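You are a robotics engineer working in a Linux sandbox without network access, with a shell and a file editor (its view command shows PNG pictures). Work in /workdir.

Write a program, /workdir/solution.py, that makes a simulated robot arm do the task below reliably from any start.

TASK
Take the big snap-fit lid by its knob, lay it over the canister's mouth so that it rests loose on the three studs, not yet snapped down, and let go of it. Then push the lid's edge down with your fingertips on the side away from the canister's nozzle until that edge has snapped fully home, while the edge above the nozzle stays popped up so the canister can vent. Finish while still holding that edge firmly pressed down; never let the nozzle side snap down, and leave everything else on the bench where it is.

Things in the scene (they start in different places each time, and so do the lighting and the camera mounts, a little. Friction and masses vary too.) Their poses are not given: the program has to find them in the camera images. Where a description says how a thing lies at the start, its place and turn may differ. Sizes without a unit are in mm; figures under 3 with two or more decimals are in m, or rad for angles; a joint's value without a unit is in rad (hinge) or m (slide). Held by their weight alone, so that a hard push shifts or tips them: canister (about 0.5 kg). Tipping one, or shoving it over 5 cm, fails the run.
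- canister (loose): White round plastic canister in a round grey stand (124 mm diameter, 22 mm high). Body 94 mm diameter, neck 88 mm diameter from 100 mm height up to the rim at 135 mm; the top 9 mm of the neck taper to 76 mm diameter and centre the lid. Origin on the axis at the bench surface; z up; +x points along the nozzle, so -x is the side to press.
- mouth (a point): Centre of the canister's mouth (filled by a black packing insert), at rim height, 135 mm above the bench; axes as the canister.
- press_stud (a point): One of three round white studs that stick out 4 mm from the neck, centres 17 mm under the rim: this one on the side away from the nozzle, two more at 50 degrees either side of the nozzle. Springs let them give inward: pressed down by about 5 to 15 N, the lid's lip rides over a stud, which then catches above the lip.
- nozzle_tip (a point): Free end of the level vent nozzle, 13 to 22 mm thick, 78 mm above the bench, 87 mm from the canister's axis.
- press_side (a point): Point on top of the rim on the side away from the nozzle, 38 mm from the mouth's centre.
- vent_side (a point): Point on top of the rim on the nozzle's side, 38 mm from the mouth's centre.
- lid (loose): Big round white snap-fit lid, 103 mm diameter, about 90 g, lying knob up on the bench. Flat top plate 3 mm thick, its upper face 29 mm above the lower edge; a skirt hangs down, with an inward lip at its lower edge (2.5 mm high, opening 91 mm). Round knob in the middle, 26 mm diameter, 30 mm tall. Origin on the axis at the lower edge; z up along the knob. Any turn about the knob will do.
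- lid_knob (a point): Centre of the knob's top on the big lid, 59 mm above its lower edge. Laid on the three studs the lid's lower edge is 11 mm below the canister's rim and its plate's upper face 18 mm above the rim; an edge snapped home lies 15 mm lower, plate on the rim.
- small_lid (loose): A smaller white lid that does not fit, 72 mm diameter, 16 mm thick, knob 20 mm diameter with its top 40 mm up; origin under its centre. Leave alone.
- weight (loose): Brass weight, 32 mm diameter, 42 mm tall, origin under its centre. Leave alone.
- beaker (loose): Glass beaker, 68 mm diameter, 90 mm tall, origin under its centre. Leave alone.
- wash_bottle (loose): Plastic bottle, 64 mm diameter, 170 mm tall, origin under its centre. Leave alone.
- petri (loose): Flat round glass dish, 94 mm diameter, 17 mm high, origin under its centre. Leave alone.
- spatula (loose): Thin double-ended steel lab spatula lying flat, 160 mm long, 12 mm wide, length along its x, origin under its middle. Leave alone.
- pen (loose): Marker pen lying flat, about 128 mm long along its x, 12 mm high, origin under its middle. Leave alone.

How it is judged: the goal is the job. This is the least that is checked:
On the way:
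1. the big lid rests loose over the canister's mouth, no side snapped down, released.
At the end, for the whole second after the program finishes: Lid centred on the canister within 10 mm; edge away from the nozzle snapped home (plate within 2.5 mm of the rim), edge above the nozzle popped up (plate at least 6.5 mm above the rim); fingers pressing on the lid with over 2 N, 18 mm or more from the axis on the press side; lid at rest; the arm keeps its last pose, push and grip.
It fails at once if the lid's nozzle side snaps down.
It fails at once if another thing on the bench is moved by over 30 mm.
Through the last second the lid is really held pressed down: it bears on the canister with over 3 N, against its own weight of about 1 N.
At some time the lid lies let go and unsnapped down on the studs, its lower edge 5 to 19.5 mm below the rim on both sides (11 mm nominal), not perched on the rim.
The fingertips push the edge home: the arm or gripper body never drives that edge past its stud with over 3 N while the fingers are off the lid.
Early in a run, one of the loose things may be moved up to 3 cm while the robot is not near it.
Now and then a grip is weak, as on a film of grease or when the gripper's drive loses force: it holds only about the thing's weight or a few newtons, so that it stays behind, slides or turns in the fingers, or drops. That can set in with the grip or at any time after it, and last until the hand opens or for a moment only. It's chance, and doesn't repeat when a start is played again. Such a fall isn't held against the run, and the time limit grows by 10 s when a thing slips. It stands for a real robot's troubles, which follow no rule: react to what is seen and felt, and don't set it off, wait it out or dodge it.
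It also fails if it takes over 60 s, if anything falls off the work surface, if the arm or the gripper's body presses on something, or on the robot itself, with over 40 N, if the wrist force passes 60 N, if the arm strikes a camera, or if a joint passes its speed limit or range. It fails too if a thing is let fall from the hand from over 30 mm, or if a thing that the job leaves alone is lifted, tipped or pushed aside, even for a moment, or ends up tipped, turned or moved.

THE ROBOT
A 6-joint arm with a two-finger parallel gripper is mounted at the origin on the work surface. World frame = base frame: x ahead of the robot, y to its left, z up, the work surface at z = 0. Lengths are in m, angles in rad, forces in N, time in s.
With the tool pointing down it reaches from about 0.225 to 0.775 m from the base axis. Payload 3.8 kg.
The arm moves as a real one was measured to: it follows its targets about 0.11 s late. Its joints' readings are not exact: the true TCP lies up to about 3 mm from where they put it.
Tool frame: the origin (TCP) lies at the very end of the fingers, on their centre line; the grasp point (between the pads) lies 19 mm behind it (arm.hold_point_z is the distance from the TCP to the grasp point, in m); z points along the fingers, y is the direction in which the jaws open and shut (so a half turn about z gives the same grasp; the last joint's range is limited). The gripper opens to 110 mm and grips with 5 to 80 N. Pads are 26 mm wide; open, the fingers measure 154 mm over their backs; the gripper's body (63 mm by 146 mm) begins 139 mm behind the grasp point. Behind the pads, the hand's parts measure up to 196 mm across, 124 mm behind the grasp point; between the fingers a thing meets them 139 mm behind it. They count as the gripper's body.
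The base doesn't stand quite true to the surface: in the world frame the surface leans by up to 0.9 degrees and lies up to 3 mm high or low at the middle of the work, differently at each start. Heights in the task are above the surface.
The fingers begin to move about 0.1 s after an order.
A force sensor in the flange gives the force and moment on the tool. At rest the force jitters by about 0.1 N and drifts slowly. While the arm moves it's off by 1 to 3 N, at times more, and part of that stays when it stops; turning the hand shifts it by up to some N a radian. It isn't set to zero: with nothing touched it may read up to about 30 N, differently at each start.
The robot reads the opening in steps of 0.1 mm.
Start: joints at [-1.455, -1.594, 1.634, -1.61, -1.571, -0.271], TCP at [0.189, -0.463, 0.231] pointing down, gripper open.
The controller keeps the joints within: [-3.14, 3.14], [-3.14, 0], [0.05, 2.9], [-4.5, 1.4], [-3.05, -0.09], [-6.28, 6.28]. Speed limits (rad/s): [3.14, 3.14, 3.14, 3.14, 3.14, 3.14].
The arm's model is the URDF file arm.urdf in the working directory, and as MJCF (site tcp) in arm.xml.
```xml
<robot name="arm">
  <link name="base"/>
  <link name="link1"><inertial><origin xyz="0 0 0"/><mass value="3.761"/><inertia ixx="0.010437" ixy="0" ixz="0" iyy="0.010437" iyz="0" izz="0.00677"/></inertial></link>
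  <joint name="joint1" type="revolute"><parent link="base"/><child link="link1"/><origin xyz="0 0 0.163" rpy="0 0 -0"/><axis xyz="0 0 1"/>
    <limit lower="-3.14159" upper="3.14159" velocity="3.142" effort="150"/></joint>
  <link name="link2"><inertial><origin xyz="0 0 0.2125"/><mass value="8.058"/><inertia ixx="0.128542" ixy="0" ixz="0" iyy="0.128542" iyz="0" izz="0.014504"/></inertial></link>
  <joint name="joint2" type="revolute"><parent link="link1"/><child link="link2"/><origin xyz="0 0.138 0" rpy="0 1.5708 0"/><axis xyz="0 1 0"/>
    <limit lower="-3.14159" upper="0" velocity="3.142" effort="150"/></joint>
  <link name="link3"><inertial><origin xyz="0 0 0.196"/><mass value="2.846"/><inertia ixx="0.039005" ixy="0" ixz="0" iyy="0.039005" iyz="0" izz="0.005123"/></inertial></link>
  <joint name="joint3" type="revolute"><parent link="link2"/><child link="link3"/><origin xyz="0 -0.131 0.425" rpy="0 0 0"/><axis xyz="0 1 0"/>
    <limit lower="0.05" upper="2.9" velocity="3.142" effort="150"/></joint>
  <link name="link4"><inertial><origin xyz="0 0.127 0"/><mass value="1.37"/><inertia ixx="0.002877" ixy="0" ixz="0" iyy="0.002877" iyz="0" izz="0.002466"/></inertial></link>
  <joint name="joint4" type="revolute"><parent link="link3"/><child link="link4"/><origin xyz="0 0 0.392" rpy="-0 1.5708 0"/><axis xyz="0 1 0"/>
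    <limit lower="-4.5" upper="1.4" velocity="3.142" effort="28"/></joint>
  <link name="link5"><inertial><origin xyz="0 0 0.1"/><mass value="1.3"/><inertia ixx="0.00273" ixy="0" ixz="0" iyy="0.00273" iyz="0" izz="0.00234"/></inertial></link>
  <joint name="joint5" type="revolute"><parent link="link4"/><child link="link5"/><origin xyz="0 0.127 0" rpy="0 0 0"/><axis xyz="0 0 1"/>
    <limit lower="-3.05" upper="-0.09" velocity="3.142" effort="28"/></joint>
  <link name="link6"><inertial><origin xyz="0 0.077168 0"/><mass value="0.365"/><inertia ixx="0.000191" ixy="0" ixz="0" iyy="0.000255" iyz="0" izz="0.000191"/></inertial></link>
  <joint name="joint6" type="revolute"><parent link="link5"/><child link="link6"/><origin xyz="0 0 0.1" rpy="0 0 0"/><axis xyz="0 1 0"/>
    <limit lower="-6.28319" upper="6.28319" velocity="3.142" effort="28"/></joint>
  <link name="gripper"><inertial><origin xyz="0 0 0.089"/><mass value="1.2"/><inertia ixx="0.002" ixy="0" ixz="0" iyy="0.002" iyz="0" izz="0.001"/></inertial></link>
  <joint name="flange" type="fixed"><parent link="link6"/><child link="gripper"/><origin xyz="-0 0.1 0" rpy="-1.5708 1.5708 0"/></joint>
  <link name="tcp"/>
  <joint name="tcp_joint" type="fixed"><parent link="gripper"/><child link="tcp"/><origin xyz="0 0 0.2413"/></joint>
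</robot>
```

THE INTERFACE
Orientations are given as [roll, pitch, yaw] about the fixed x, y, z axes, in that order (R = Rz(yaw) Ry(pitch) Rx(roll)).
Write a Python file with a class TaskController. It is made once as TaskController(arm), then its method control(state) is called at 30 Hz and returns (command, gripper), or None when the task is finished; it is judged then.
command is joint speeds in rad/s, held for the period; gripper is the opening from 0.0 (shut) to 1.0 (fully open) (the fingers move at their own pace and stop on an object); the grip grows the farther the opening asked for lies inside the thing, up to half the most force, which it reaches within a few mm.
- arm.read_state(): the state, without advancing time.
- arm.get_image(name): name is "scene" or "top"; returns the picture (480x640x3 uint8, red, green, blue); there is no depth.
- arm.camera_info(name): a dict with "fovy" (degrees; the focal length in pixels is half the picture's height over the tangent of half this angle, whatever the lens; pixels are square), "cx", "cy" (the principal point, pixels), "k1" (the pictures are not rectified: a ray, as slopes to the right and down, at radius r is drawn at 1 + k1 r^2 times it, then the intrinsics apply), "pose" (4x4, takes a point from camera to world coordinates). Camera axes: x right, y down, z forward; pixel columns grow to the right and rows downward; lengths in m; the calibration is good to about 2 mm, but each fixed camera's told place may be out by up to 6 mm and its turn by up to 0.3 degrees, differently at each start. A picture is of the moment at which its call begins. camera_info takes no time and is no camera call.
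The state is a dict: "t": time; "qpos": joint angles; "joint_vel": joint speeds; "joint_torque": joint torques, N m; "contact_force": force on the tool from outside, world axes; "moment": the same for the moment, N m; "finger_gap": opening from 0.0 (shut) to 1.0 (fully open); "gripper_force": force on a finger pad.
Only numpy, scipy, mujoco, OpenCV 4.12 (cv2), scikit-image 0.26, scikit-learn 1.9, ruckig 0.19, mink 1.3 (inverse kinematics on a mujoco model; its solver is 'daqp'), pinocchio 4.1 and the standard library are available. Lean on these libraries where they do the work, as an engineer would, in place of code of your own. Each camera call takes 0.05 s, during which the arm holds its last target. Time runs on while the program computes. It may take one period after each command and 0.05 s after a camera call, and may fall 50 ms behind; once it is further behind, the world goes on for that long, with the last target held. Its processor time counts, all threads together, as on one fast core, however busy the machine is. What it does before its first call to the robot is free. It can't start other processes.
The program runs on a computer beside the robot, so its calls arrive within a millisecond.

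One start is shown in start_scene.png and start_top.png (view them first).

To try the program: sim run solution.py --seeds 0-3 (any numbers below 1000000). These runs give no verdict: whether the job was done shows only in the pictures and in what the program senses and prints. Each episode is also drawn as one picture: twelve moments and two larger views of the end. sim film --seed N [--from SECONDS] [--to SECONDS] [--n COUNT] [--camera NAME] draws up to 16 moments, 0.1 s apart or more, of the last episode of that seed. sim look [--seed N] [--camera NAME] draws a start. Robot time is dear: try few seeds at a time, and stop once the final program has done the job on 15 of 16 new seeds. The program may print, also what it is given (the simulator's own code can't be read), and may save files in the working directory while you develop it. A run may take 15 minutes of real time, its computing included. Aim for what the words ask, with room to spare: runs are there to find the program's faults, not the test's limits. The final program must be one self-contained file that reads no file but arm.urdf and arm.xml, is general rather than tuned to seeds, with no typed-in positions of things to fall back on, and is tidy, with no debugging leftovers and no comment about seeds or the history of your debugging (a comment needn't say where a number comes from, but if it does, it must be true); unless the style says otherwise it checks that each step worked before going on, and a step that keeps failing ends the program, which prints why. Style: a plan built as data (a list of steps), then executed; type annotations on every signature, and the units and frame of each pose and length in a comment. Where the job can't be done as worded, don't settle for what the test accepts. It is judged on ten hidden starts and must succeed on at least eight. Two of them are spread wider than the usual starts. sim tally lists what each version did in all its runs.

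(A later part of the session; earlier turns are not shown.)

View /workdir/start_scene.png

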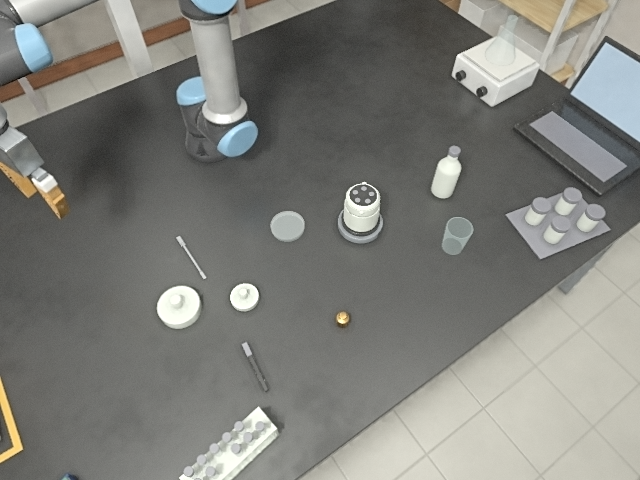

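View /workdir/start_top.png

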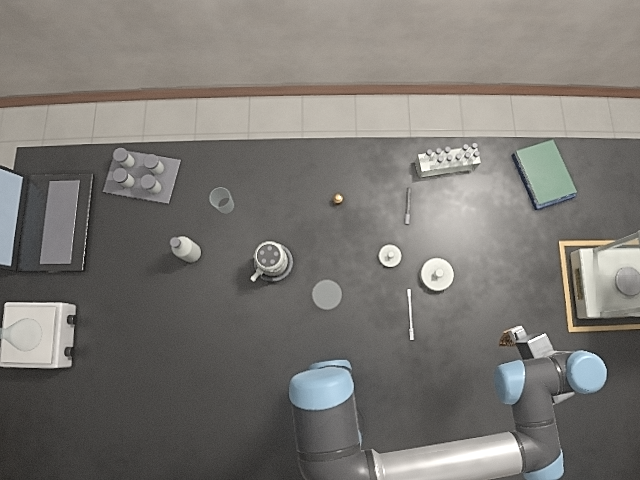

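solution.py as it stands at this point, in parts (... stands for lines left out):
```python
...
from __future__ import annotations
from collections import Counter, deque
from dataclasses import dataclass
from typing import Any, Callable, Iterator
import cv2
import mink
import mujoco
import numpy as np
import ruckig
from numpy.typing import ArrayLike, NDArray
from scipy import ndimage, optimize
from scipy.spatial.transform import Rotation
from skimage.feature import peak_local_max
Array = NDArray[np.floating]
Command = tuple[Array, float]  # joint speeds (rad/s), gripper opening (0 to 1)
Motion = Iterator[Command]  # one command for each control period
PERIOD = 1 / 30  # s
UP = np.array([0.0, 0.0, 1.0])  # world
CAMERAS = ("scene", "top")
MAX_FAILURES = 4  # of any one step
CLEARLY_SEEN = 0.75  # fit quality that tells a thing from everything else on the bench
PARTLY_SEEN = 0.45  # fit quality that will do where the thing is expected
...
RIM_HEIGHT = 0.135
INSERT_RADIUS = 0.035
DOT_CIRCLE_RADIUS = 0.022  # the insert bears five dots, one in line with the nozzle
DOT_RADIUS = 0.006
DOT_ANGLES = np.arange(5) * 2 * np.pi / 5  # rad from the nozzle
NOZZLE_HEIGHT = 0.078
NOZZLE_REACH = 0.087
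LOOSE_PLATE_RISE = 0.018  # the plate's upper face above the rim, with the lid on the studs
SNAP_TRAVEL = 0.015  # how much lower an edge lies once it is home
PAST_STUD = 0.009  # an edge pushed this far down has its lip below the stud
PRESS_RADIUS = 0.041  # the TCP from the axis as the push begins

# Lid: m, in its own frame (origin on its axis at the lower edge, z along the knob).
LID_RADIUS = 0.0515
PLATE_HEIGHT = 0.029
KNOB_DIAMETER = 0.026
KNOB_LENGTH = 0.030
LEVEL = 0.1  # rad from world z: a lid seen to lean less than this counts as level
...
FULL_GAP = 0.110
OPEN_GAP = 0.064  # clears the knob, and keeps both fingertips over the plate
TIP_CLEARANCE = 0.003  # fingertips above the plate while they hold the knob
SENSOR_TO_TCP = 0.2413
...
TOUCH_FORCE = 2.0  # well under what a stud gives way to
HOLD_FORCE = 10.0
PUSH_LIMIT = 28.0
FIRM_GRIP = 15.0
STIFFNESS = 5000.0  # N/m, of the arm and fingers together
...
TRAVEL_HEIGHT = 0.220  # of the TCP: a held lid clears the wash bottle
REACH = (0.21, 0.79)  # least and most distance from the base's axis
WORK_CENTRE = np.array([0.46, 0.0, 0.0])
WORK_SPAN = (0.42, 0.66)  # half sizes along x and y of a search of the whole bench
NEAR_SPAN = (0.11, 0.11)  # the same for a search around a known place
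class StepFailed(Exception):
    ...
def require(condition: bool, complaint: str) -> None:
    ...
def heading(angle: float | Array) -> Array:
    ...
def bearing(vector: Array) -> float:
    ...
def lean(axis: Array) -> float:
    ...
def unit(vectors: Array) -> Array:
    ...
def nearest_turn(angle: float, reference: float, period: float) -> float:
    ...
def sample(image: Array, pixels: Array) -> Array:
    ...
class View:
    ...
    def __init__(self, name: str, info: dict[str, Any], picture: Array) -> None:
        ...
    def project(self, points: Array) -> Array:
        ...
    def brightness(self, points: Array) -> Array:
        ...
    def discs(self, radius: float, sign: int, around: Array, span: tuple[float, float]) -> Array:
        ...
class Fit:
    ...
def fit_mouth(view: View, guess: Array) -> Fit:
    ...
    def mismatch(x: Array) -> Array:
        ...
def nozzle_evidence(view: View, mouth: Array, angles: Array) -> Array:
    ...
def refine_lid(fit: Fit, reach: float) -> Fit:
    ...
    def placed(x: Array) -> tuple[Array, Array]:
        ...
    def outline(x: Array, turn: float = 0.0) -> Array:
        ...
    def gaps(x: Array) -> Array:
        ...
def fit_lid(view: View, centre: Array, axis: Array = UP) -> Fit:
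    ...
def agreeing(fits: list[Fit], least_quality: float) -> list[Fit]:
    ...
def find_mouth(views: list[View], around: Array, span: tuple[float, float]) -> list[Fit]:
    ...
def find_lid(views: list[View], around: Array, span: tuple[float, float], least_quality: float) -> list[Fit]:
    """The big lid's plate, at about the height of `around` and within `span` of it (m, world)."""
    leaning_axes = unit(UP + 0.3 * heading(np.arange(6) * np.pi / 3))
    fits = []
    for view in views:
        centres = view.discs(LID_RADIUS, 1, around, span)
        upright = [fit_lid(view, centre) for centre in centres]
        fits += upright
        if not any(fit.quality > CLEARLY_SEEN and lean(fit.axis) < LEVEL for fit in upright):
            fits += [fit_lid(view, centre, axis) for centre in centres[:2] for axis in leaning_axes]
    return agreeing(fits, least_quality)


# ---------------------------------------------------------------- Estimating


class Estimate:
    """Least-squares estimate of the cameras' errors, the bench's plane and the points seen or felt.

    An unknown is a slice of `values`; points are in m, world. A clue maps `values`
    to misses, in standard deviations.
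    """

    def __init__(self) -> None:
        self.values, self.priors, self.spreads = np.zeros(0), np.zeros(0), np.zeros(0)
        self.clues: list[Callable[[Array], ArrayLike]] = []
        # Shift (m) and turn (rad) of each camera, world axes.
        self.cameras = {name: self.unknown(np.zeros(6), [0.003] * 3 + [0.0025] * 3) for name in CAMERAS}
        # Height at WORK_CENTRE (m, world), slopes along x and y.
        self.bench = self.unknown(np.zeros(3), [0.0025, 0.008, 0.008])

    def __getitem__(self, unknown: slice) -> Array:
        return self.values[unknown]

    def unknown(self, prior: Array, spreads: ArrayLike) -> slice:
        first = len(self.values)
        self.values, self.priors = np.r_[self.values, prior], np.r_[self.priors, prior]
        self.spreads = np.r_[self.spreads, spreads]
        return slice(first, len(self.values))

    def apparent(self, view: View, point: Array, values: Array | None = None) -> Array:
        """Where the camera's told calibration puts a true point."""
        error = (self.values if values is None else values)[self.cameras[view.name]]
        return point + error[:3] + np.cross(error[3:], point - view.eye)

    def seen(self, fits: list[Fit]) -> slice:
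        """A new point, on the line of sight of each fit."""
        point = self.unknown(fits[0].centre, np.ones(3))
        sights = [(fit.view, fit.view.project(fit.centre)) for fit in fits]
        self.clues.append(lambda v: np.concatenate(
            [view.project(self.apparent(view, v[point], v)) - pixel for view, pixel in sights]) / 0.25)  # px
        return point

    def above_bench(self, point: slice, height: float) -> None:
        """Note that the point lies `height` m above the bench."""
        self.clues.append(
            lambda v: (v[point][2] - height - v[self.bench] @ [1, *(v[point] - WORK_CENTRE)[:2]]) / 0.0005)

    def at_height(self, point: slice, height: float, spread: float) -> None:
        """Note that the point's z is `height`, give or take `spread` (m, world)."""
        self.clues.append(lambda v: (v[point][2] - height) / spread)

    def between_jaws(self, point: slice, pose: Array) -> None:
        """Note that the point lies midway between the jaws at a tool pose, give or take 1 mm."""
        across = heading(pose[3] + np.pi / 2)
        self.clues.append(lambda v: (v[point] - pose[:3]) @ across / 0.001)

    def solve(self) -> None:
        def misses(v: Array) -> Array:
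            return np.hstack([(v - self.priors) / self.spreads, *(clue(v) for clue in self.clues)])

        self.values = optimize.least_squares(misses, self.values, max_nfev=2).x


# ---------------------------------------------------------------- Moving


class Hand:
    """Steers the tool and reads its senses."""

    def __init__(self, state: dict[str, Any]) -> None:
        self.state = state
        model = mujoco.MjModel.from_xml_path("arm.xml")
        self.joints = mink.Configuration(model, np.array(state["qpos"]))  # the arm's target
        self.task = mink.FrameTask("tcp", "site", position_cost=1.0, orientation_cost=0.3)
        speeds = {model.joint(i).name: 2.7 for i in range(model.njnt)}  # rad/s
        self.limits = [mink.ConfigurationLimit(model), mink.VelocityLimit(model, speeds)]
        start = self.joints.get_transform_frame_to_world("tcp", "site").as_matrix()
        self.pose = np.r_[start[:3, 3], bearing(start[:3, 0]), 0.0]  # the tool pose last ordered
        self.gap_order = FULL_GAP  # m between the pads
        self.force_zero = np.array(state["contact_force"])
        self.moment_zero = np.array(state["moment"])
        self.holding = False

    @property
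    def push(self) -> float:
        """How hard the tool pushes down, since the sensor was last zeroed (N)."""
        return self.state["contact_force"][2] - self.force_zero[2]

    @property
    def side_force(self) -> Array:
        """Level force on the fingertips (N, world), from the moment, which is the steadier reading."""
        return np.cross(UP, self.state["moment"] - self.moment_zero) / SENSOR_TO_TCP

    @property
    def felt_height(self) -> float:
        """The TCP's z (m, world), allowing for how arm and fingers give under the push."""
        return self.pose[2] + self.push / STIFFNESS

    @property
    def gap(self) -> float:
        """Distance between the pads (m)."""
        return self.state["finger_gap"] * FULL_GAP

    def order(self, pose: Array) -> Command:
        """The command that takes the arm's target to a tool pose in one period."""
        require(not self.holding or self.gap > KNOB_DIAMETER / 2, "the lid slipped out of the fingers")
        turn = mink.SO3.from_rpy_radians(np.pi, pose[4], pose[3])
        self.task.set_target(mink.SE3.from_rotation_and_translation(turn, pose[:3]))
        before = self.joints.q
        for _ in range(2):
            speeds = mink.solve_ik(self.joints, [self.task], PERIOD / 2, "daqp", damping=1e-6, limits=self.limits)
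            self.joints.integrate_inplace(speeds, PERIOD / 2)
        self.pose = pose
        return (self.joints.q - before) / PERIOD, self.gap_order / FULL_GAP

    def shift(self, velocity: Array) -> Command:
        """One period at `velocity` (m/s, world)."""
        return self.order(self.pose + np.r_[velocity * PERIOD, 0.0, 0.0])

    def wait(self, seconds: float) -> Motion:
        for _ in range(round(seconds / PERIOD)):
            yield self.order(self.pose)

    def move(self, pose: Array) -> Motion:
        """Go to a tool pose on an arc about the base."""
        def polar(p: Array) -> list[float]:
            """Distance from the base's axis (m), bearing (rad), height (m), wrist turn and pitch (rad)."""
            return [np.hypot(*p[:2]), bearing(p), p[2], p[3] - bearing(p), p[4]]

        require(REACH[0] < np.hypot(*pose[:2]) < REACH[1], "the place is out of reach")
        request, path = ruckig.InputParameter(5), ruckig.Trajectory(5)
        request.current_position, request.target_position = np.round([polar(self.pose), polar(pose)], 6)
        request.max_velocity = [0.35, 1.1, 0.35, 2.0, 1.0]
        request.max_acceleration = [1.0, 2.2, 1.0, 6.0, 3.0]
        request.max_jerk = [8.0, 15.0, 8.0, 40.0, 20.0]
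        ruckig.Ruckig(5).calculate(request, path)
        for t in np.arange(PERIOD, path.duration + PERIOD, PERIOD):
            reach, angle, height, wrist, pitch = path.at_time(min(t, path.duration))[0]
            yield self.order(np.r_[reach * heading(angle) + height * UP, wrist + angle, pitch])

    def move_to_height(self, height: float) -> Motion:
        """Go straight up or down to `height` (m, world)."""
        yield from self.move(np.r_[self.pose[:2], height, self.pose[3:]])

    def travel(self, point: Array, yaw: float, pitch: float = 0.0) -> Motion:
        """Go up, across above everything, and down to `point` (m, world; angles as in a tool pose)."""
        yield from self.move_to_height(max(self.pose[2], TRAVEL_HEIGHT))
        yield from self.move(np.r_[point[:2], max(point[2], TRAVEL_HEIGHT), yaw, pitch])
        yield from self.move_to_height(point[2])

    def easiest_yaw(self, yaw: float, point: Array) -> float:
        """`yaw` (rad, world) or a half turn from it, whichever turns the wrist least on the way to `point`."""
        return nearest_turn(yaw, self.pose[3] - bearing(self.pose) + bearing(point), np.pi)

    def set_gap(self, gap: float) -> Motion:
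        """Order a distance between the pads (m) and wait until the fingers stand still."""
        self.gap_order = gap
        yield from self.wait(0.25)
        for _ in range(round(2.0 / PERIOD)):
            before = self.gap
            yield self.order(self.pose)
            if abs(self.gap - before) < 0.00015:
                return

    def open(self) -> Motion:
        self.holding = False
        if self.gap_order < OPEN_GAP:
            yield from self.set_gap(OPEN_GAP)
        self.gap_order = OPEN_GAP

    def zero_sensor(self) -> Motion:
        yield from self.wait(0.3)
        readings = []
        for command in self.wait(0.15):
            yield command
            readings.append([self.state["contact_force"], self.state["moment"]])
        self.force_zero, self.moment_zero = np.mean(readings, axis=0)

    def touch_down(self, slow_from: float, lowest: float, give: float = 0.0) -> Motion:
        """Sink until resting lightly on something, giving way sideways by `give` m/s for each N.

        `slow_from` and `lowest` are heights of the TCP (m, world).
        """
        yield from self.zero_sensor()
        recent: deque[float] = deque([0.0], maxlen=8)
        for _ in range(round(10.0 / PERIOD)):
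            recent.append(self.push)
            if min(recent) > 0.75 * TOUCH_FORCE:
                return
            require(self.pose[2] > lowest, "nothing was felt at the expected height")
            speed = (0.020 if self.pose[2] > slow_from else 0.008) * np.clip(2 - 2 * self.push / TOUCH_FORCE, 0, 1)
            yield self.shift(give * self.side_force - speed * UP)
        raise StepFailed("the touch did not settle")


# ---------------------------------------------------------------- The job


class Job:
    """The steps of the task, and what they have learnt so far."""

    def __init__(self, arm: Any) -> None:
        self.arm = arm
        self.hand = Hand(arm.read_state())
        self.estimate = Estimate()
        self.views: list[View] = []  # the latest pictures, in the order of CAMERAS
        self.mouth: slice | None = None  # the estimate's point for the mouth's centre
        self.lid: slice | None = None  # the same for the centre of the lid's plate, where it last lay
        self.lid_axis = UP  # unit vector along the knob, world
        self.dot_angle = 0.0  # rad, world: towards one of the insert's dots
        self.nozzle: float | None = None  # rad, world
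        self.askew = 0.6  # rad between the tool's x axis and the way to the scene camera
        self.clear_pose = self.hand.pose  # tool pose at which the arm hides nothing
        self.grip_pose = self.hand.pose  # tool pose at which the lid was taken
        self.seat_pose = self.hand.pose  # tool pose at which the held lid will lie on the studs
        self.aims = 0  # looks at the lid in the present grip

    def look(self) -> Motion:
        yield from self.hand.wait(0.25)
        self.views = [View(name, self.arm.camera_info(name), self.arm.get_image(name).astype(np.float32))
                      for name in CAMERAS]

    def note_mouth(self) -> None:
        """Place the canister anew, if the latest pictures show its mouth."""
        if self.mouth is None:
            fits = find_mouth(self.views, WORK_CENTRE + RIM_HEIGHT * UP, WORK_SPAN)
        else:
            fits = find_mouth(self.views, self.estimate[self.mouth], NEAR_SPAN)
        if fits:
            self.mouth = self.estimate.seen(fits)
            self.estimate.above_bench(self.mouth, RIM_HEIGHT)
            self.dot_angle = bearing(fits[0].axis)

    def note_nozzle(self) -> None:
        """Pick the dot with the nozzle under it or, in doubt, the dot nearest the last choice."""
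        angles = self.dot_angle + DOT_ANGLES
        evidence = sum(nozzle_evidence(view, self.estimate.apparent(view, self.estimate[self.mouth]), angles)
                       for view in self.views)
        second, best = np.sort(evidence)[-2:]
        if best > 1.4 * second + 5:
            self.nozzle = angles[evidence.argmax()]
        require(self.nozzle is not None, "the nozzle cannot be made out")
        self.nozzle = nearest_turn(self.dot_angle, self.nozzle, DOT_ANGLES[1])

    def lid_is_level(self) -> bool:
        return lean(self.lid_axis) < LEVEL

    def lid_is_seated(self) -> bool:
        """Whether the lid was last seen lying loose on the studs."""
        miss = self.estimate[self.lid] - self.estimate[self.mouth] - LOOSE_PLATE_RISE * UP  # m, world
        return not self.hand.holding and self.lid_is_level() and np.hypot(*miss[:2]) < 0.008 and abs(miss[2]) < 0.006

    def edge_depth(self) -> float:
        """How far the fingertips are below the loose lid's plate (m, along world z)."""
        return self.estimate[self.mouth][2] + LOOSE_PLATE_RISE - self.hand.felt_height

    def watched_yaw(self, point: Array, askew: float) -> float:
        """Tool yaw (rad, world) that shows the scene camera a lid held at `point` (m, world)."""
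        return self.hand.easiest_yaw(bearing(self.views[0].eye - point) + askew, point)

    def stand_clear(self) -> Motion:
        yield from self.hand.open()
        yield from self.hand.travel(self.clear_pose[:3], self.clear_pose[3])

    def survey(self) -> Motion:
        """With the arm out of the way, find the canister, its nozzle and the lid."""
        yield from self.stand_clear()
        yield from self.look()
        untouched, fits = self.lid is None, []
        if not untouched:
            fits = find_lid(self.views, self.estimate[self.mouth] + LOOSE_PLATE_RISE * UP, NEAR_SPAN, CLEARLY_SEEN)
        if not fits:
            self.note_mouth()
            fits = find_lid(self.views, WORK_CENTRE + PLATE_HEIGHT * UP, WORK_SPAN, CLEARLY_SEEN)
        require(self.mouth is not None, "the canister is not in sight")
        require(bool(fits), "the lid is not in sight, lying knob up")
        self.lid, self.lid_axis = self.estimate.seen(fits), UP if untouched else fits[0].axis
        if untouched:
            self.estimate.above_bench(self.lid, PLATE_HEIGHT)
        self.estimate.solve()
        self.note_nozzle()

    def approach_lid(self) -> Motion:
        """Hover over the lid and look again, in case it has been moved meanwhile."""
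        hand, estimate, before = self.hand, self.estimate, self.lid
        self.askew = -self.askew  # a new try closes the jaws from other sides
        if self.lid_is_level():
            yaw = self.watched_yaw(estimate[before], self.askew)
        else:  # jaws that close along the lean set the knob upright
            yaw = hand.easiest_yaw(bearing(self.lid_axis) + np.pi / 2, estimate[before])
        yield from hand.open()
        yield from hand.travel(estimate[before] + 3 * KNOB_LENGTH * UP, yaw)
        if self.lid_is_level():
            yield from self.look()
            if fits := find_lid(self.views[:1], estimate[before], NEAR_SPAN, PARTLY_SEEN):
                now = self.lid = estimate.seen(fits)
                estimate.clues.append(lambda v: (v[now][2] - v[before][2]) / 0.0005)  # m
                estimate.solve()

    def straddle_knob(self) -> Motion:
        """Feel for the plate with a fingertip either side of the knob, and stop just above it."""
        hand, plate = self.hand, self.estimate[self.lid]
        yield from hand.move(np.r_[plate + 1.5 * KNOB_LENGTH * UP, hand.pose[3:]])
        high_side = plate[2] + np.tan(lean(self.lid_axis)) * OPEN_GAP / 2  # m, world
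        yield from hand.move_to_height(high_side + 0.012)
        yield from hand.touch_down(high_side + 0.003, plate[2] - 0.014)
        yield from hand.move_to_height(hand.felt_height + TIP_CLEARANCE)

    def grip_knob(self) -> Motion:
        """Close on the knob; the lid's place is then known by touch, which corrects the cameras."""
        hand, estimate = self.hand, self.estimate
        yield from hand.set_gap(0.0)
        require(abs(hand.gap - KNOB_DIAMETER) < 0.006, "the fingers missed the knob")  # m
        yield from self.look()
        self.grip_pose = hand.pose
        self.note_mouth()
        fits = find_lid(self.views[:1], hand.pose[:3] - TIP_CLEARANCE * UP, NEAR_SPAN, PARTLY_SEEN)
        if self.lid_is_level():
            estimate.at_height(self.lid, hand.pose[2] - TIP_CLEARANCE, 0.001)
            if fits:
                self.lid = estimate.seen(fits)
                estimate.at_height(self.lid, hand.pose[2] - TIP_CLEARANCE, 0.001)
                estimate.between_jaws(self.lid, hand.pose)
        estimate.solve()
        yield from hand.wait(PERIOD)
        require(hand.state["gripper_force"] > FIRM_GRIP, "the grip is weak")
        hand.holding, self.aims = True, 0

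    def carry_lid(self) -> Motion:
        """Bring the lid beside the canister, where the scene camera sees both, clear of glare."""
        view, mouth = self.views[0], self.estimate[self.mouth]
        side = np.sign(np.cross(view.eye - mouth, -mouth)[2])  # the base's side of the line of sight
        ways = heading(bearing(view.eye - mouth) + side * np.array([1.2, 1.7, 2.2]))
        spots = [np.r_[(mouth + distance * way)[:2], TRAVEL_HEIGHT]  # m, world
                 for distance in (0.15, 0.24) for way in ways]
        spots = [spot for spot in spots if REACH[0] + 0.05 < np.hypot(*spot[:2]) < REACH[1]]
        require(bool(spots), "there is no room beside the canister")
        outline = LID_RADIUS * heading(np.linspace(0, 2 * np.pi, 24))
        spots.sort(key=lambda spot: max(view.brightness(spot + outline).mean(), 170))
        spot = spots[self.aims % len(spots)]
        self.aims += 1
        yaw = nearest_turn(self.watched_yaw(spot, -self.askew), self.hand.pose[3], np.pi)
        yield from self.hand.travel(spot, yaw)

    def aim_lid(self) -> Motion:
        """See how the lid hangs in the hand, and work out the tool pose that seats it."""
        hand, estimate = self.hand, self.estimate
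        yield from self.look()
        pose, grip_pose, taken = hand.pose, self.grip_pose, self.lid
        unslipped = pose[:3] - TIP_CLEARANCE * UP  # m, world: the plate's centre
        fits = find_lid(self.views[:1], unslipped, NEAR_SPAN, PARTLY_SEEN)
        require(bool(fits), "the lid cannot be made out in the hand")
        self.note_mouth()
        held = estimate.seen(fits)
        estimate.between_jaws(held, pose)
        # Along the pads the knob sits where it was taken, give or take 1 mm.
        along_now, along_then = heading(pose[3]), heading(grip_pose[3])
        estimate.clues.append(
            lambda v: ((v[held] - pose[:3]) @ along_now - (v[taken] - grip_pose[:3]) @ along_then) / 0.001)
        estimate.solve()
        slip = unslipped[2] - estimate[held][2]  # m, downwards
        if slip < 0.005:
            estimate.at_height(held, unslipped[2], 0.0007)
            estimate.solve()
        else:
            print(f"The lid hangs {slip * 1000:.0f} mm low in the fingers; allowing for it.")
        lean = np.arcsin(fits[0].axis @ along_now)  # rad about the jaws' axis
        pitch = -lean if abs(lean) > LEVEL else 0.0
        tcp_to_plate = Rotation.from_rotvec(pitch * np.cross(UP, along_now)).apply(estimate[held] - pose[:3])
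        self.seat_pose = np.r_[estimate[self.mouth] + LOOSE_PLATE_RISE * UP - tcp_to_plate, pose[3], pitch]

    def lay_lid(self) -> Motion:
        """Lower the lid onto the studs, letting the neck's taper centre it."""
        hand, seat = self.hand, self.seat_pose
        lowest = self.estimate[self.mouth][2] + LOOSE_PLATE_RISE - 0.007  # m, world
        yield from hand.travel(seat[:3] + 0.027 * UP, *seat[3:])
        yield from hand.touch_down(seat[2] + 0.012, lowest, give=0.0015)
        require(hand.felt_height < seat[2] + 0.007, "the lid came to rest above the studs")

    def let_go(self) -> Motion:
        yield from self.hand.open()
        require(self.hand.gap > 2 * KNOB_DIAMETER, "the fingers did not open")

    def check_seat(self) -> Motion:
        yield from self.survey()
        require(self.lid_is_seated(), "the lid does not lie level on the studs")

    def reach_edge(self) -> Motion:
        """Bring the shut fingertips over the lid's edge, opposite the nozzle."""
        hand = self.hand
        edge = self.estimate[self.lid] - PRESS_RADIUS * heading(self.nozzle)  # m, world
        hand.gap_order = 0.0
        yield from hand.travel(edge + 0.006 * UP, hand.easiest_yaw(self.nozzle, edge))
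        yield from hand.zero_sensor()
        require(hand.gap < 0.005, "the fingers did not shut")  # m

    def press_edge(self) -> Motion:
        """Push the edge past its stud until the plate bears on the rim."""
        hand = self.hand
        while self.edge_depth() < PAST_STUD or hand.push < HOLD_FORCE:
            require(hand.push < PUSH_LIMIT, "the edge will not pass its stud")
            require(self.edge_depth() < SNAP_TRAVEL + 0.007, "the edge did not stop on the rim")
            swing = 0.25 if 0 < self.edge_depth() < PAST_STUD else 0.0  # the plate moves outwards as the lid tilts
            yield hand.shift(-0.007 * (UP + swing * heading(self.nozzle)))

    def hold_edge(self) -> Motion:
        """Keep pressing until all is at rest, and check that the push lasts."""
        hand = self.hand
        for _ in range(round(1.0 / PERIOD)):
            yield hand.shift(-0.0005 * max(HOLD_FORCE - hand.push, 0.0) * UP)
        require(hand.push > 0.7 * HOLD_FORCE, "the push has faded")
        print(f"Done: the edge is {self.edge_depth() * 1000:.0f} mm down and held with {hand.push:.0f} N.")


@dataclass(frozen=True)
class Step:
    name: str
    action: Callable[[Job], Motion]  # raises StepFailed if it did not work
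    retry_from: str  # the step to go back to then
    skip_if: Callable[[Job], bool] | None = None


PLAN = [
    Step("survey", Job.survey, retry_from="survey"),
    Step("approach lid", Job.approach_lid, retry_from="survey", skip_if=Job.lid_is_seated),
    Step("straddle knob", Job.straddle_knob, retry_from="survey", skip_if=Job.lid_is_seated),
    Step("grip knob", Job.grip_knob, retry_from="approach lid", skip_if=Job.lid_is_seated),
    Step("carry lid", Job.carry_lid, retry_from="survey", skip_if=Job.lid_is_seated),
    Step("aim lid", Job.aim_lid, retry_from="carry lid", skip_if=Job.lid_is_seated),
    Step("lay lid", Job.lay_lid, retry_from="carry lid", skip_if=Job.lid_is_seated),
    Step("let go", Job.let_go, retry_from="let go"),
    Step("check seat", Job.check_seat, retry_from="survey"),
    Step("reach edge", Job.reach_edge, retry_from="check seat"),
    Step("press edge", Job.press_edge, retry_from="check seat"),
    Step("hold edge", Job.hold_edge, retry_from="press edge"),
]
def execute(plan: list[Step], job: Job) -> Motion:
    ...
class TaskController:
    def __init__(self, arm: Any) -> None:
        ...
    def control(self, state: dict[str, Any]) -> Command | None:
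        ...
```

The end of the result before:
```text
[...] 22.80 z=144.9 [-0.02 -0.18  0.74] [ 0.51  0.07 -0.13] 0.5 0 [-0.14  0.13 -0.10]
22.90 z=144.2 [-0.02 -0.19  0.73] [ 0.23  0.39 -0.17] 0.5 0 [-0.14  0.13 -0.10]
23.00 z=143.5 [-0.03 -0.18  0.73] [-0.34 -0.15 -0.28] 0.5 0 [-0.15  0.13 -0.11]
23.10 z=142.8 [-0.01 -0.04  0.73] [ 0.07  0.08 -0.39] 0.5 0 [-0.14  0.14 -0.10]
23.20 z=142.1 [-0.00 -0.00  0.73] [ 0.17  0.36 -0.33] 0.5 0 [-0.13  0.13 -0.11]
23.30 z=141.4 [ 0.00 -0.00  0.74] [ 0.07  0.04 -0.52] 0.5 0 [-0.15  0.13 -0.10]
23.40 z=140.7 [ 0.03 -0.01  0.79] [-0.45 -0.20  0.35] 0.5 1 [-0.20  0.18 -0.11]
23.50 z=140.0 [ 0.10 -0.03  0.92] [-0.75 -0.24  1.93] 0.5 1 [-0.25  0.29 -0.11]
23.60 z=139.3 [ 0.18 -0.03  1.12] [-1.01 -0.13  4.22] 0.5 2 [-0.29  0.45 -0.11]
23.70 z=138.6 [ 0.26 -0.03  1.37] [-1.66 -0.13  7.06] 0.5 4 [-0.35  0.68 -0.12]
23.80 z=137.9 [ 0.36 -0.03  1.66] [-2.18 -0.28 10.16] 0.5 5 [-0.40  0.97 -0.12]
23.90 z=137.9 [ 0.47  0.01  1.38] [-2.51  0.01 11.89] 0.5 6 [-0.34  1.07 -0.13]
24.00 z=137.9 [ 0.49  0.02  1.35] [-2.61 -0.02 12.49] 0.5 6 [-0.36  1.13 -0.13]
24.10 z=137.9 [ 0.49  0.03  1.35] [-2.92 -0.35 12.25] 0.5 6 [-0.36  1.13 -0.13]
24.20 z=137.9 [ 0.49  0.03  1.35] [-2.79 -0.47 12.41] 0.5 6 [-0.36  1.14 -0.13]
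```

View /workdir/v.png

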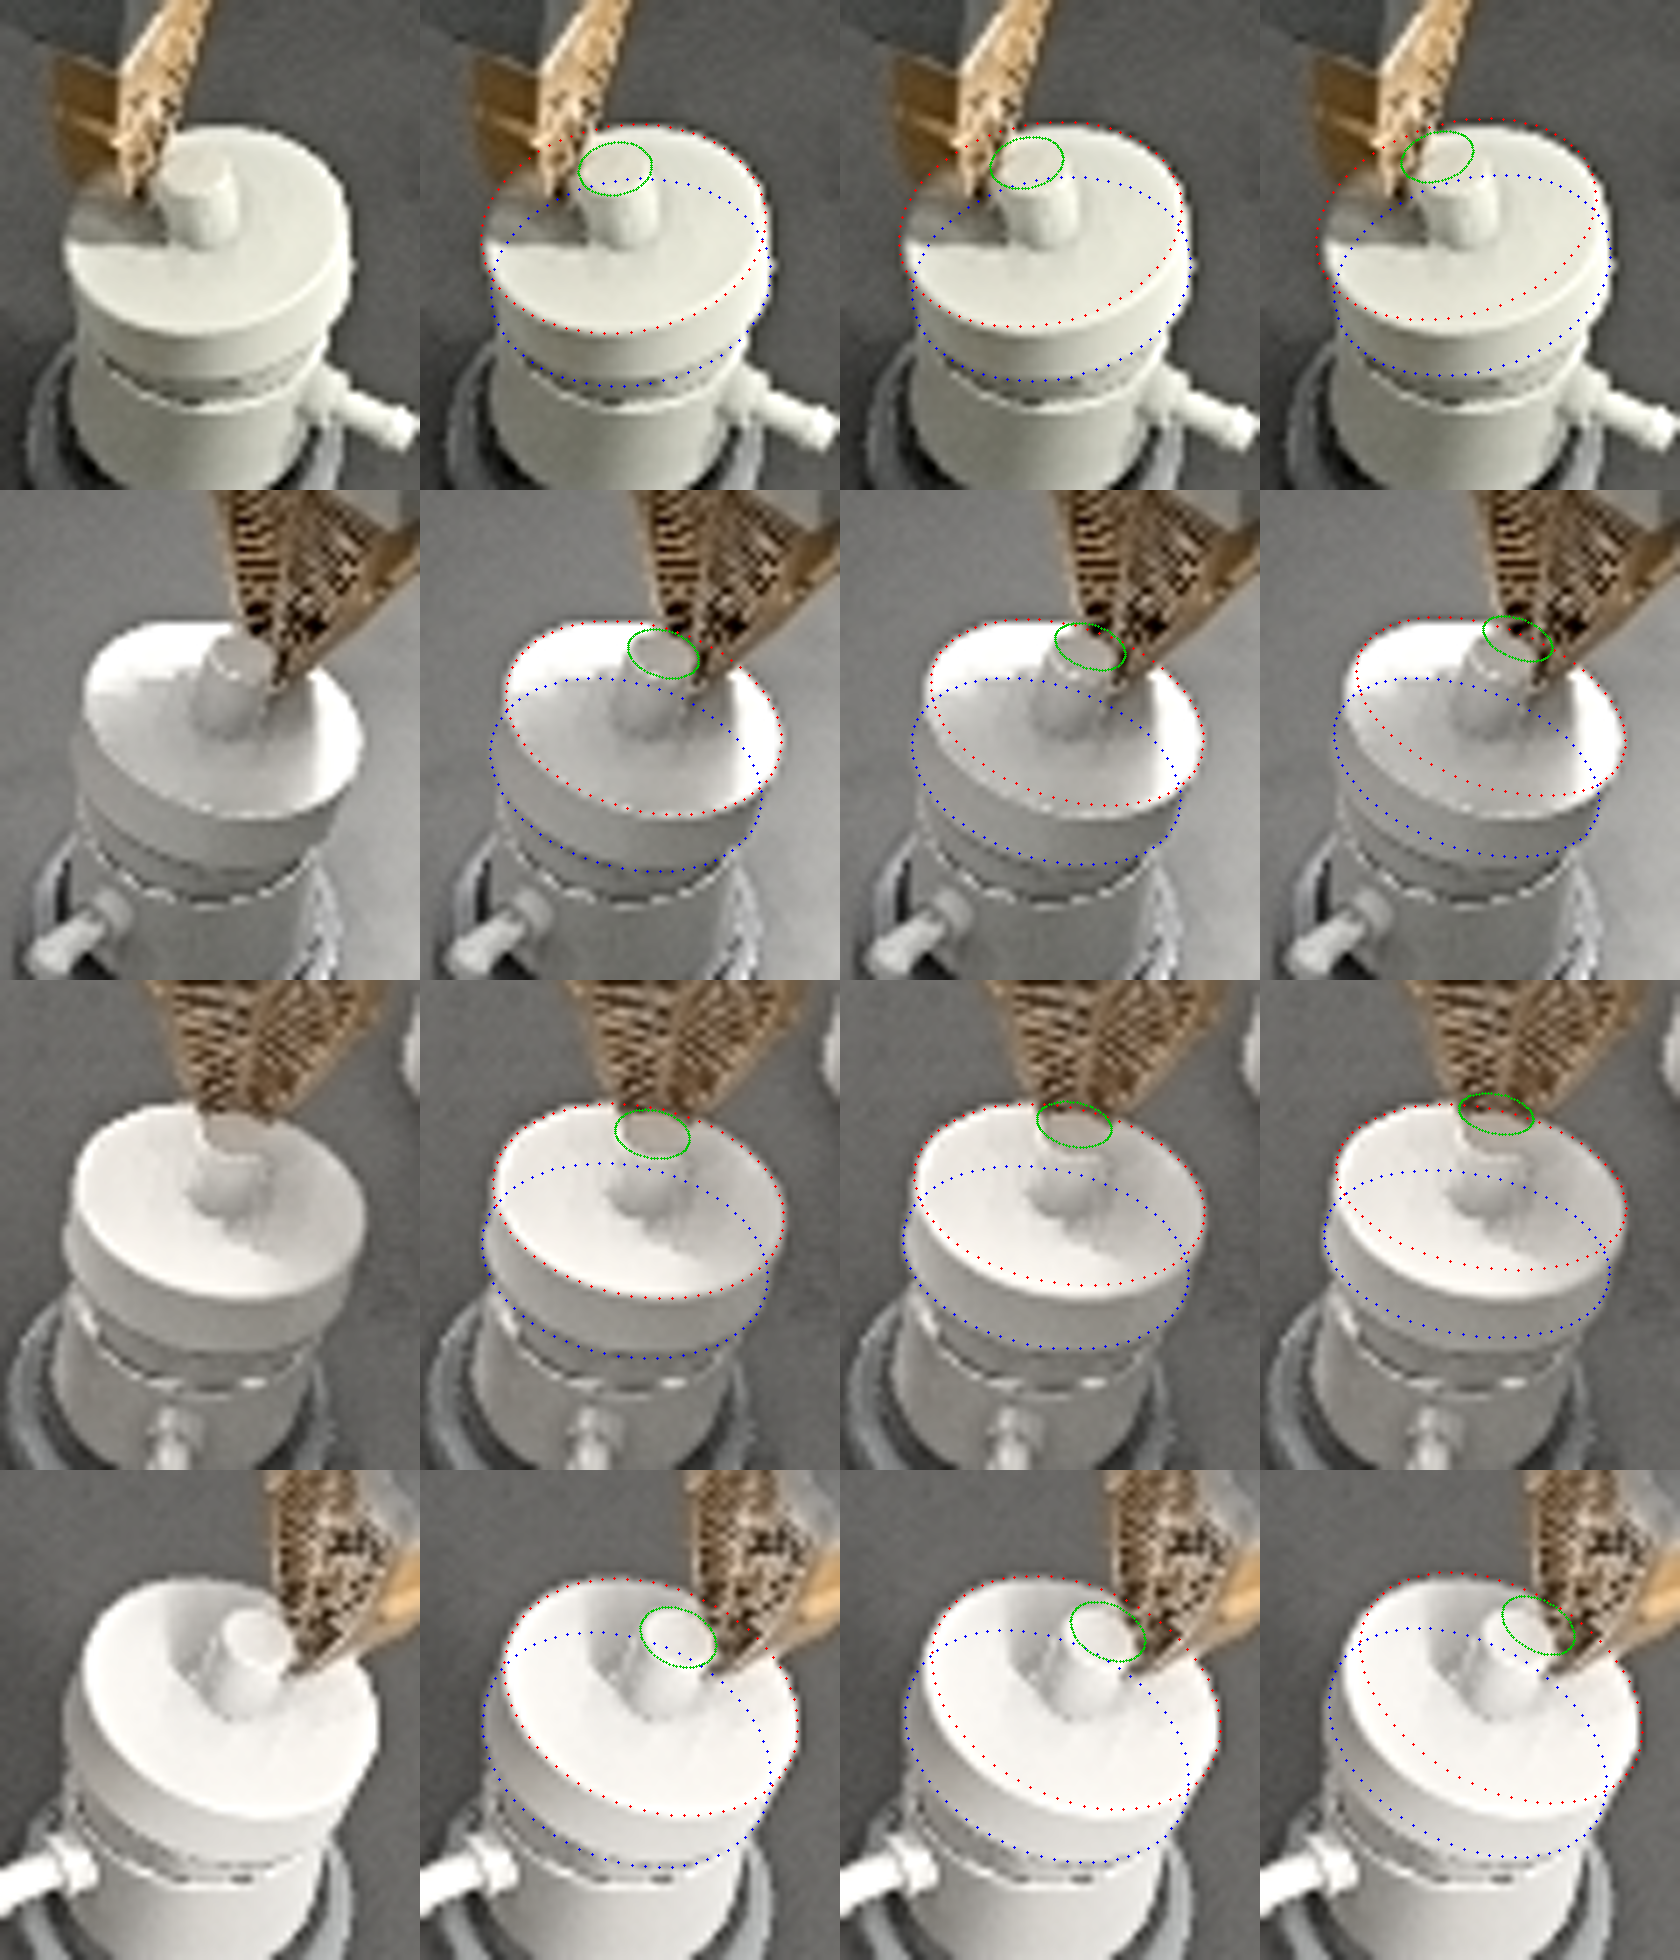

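```bash
cd /workdir; cat edlib.py - > ed.py <<'E'
between('        upright = [fit_lid','    return agreeing(fits, least','''        upright = [fit_lid(view, centre) for centre in centres]
        fits += upright
        best = max(upright, key=lambda fit: fit.quality, default=None)
        if best and (best.quality < least_quality + 0.15 or lean(best.axis) > LEVEL):
            leaning = [fit_lid(view, centre, axis) for centre in centres[:2] for axis in leaning_axes]
            fits += [fit for fit in leaning if fit.quality > best.quality + 0.05]
''')
rep('PAST_STUD = 0.009','PAST_STUD = 0.008')
rep('swing = 0.25 if','swing = 0.3 if')
rep('hand.touch_down(high_side + 0.003','hand.touch_down(high_side + 0.006')
rep('hand.move_to_height(high_side + 0.012)','hand.move_to_height(high_side + 0.014)')
rep('''    def order(self''','''    @property
    def has_lid(self) -> bool:
        return self.holding and self.gap > KNOB_DIAMETER / 2

    @property
    def grips_firmly(self) -> bool:
        return self.state["gripper_force"] > FIRM_GRIP

    def order(self''')
rep('require(not self.holding or self.gap > KNOB_DIAMETER / 2,','require(self.has_lid or not self.holding,')
rep('        self.holding = False\n\n','        self.holding = False  # whether the lid ought to be in the fingers\n\n')
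rep('hand.state["gripper_force"] > FIRM_GRIP,','hand.grips_firmly,')
rep('''    def carry_lid(''','''    def lift_lid(self) -> Motion:
        """Lift the lid straight up, and set it down again if the grip is felt to weaken."""
        hand, taken_at = self.hand, self.grip_pose[2]  # m, world z
        yield from hand.move_to_height(TRAVEL_HEIGHT)
        if not hand.grips_firmly:
            yield from hand.move_to_height(taken_at + KNOB_LENGTH)
            yield from hand.touch_down(taken_at + 0.003, taken_at - 0.008)
            yield from hand.open()
            raise StepFailed("the grip went weak")

    def carry_lid(''')
rep('''    def stand_clear(self) -> Motion:
''','''    def stand_clear(self) -> Motion:
        require(not self.hand.has_lid, "the lid is still in the hand, with nowhere to put it")
''')
rep('''    Step("carry lid"''','''    Step("lift lid", Job.lift_lid, retry_from="survey", skip_if=Job.lid_is_seated),
    Step("carry lid"''')
rep('Job.reach_edge, retry_from="check seat"','Job.reach_edge, retry_from="reach edge"')
rep('Job.press_edge, retry_from="check seat"','Job.press_edge, retry_from="reach edge"')
open('solution.py','w').write(s)
E
python3 ed.py; ls -tr data/p_*; cat > fault.py <<'E'
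# (step, ticks into it, gap mm, duration ticks)
_F = {'0.224241': ('carry lid', 18, 24.5, 12), '0.236159': ('lift lid', 27, 24.2, 2), '0.232312': ('lay lid', 34, 24.5, 12), '0.274912': ('aim lid', 3, 24.5, 12)}
_cur = ['', 0]
def _w2(st):
    def act(j):
        _cur[:] = [st.name, 0]
        for c in st.action(j):
            _cur[1] += 1; yield c
    return Step(st.name, act, st.retry_from, st.skip_if)
PLAN = [_w2(s) for s in PLAN]
_B2 = TaskController
class TaskController(_B2):
    left = None
    def control(s, st):
        c = super().control(st)
        f = _F.get('%.6f' % s.raw.camera_info('top')['pose'][0][3])
        if c and f:
            if s.left is None and _cur == list(f[:2]): s.left = f[3]; print('INJECT', f, round(st['t'], 2))
            if s.left: s.left -= 1; return c[0], f[2] / 110
        return c
E
cat solution.py devtail.py fault.py > devf.py; time sim run devf.py --seeds 3-6
```

```text
data/p_0.224241.pkl
data/p_0.240435.pkl
data/p_0.239836.pkl
data/p_0.229444.pkl
data/p_0.232312.pkl
data/p_0.208421.pkl
data/p_0.274912.pkl
data/p_0.236159.pkl
data/p_0.261641.pkl
data/p_0.274036.pkl
data/p_0.220201.pkl
data/p_0.247360.pkl
data/p_0.226968.pkl
data/p_0.242842.pkl
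data/p_0.269261.pkl
data/p_0.225370.pkl
seed 3: ran (27.57 s, 0.69 s of it while the program computed)
  peaks (forces smoothed over 0.04 s; joint_speed as a share of its limit): {'wrist_N': 15.22, 'joint_speed': 0.36}
  printed:
      0.3 survey: mouth [531.2 207.3 135.1] lid [ 471.9 -275.6   28.3] noz 30 M:s0.95,t0.95 L:s0.98/0d,t1.00 [60, 16, 9, 0, 3] [60, 0, 1, 4, 0]
      3.0 approach lid:  L:s0.91/0d
      6.9 straddle knob: dz -4.1 pk 6.7 
      7.7 grip knob:  M:s0.95,t0.95 L:s0.73/2d
    INJECT ('carry lid', 18, 24.5, 12) 9.28
     10.0 carry lid:  GRIPMIN 4 
     10.2 aim lid: mouth [530.3 207.7 132.6] inhand [-2.5  0.  -2.8] pitch 0.00 L:s0.76/2d M:s0.95,t0.95
     14.9 lay lid: vs seat [ 0.1 -0.3 -0.1] pk 4.8 side 1.7 
     18.3 check seat: lid-mouth [ 0.6 -0.2 18.4] noz 30 L:s0.77/1d,t0.98 [60, 2, 3, 0, 4] [39, 0, 2, 5, 0]
     25.2 press edge: snap 4.1 side 2.8 
    Done: the edge is 15 mm down and held with 15 N.
    data/r_0.224241.pkl t=26.2
seed 4: ran (41.5 s, 1.42 s of it while the program computed)
  peaks (forces smoothed over 0.04 s; joint_speed as a share of its limit): {'wrist_N': 12.54, 'joint_speed': 0.65}
  printed:
      0.3 survey: mouth [560.7 138.6 136.3] lid [ 595.8 -263.1   28.7] noz 212 M:s0.95,t0.93 L:s1.00/2d,t0.99 [2, 1, 28, 60, 1] [0, 0, 0, 60, 1]
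      3.1 approach lid:  L:s0.95/2d
      6.1 straddle knob: dz 3.4 pk 5.7 
      6.9 grip knob:  M:s0.94,t0.93 L:s0.83/3d
    INJECT ('lift lid', 27, 24.2, 2) 7.72
     11.7 lift lid:  GRIPMIN 0 
    Step 'lift lid' failed at 11.7 s: the grip went weak.
     14.4 survey: mouth [562.  138.5 138.2] lid [ 596.4 -263.9   31.2] noz 212 L: M:s0.95,t0.93 L:s1.00/3d,t1.00 [1, 1, 28, 60, 1] [0, 0, 0, 60, 0]
     17.4 approach lid:  L:s0.94/2d
     21.0 straddle knob: dz 0.9 pk 7.0 
     21.9 grip knob:  M:s0.94,t0.92 L:s0.82/2d
     24.2 aim lid: mouth [564.8 136.9 137.7] inhand [-1.4  1.7 -2.9] pitch 0.00 L:s0.66/2d M:s0.95,t0.93
     29.0 lay lid: vs seat [-0.2  0.1 -1.2] pk 3.9 side 2.3 
     32.3 check seat: lid-mouth [ 0.2 -0.4 18.2] noz 211 L:s0.83/1d,t1.00 [2, 2, 0, 60, 1] [1, 0, 1, 60, 0]
     39.1 press edge: snap 3.9 side 3.0 
    Done: the edge is 16 mm down and held with 12 N.
    data/r_0.236159.pkl t=40.1
seed 5: ran (27.12 s, 0.6 s of it while the program computed)
  peaks (forces smoothed over 0.04 s; joint_speed as a share of its limit): {'wrist_N': 13.99, 'joint_speed': 0.35}
  printed:
      0.3 survey: mouth [496.8 166.6 136.6] lid [ 503.9 -161.3   27.7] noz 284 M:s0.96,t0.95 L:s0.96/1d,t1.00 [9, 0, 34, 1, 60] [0, 0, 0, 2, 60]
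      3.2 approach lid:  L:s0.99/1d
      6.9 straddle knob: dz -2.4 pk 7.0 
      7.6 grip knob:  M:s0.96,t0.95 L:s0.74/4d
      9.9 aim lid: mouth [496.3 166.9 135.3] inhand [-1.  -0.1 -3. ] pitch 0.00 L:s0.73/2d M:s0.96,t0.95
    INJECT ('lay lid', 34, 24.5, 12) 11.21
     14.6 lay lid: vs seat [ 0.4 -0.3 -0.5] pk 5.4 side 1.1 GRIPMIN 4 
     18.0 check seat: lid-mouth [ 0.5  0.1 18.1] noz 284 L:s0.87/1d,t1.00 [10, 1, 15, 1, 60] [0, 0, 0, 2, 60]
     24.7 press edge: snap 3.3 side 2.7 
    Done: the edge is 15 mm down and held with 13 N.
    data/r_0.232312.pkl t=25.7
seed 6: ran (26.99 s, 0.81 s of it while the program computed)
  peaks (forces smoothed over 0.04 s; joint_speed as a share of its limit): {'wrist_N': 12.21, 'joint_speed': 0.51}
  printed:
      0.3 survey: mouth [622.  226.9 134.3] lid [524.3 -41.4  29.1] noz 315 M:s0.96,t0.94 L:s0.90/1d,t0.99 [0, 12, 0, 0, 60] [0, 0, 1, 2, 60]
      3.5 approach lid:  L:s0.90/2d
      6.7 straddle knob: dz 2.3 pk 6.9 
      7.4 grip knob:  M:s0.96,t0.94 L:s0.76/3d
      9.3 carry lid:  GRIPMIN 31 
    INJECT ('aim lid', 3, 24.5, 12) 9.41
      9.6 aim lid: mouth [621.6 225.6 135.8] inhand [-0.3  0.3 -2.8] pitch 0.00 GRIPMIN 7 L:s0.80/2d M:s0.96,t0.70
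     14.2 lay lid: vs seat [ 0.4 -0.7  0.3] pk 4.5 side 1.7 GRIPMIN 4 
     17.7 check seat: lid-mouth [-0.5  0.6 17.9] noz 315 L:s0.84/1d,t1.00 [1, 0, 0, 0, 60] [8, 0, 1, 3, 60]
     24.6 press edge: snap 2.9 side 1.9 
    Done: the edge is 17 mm down and held with 12 N.
    data/r_0.274912.pkl t=25.6
seed 3 drawn, picture: /workdir/pics/film_29_3.png
seed 4 drawn, picture: /workdir/pics/film_29_4.png
seed 5 drawn, picture: /workdir/pics/film_29_5.png
seed 6 drawn, picture: /workdir/pics/film_29_6.png
4 run

real	1m7.604s
user	0m0.045s
sys	0m0.012s
```

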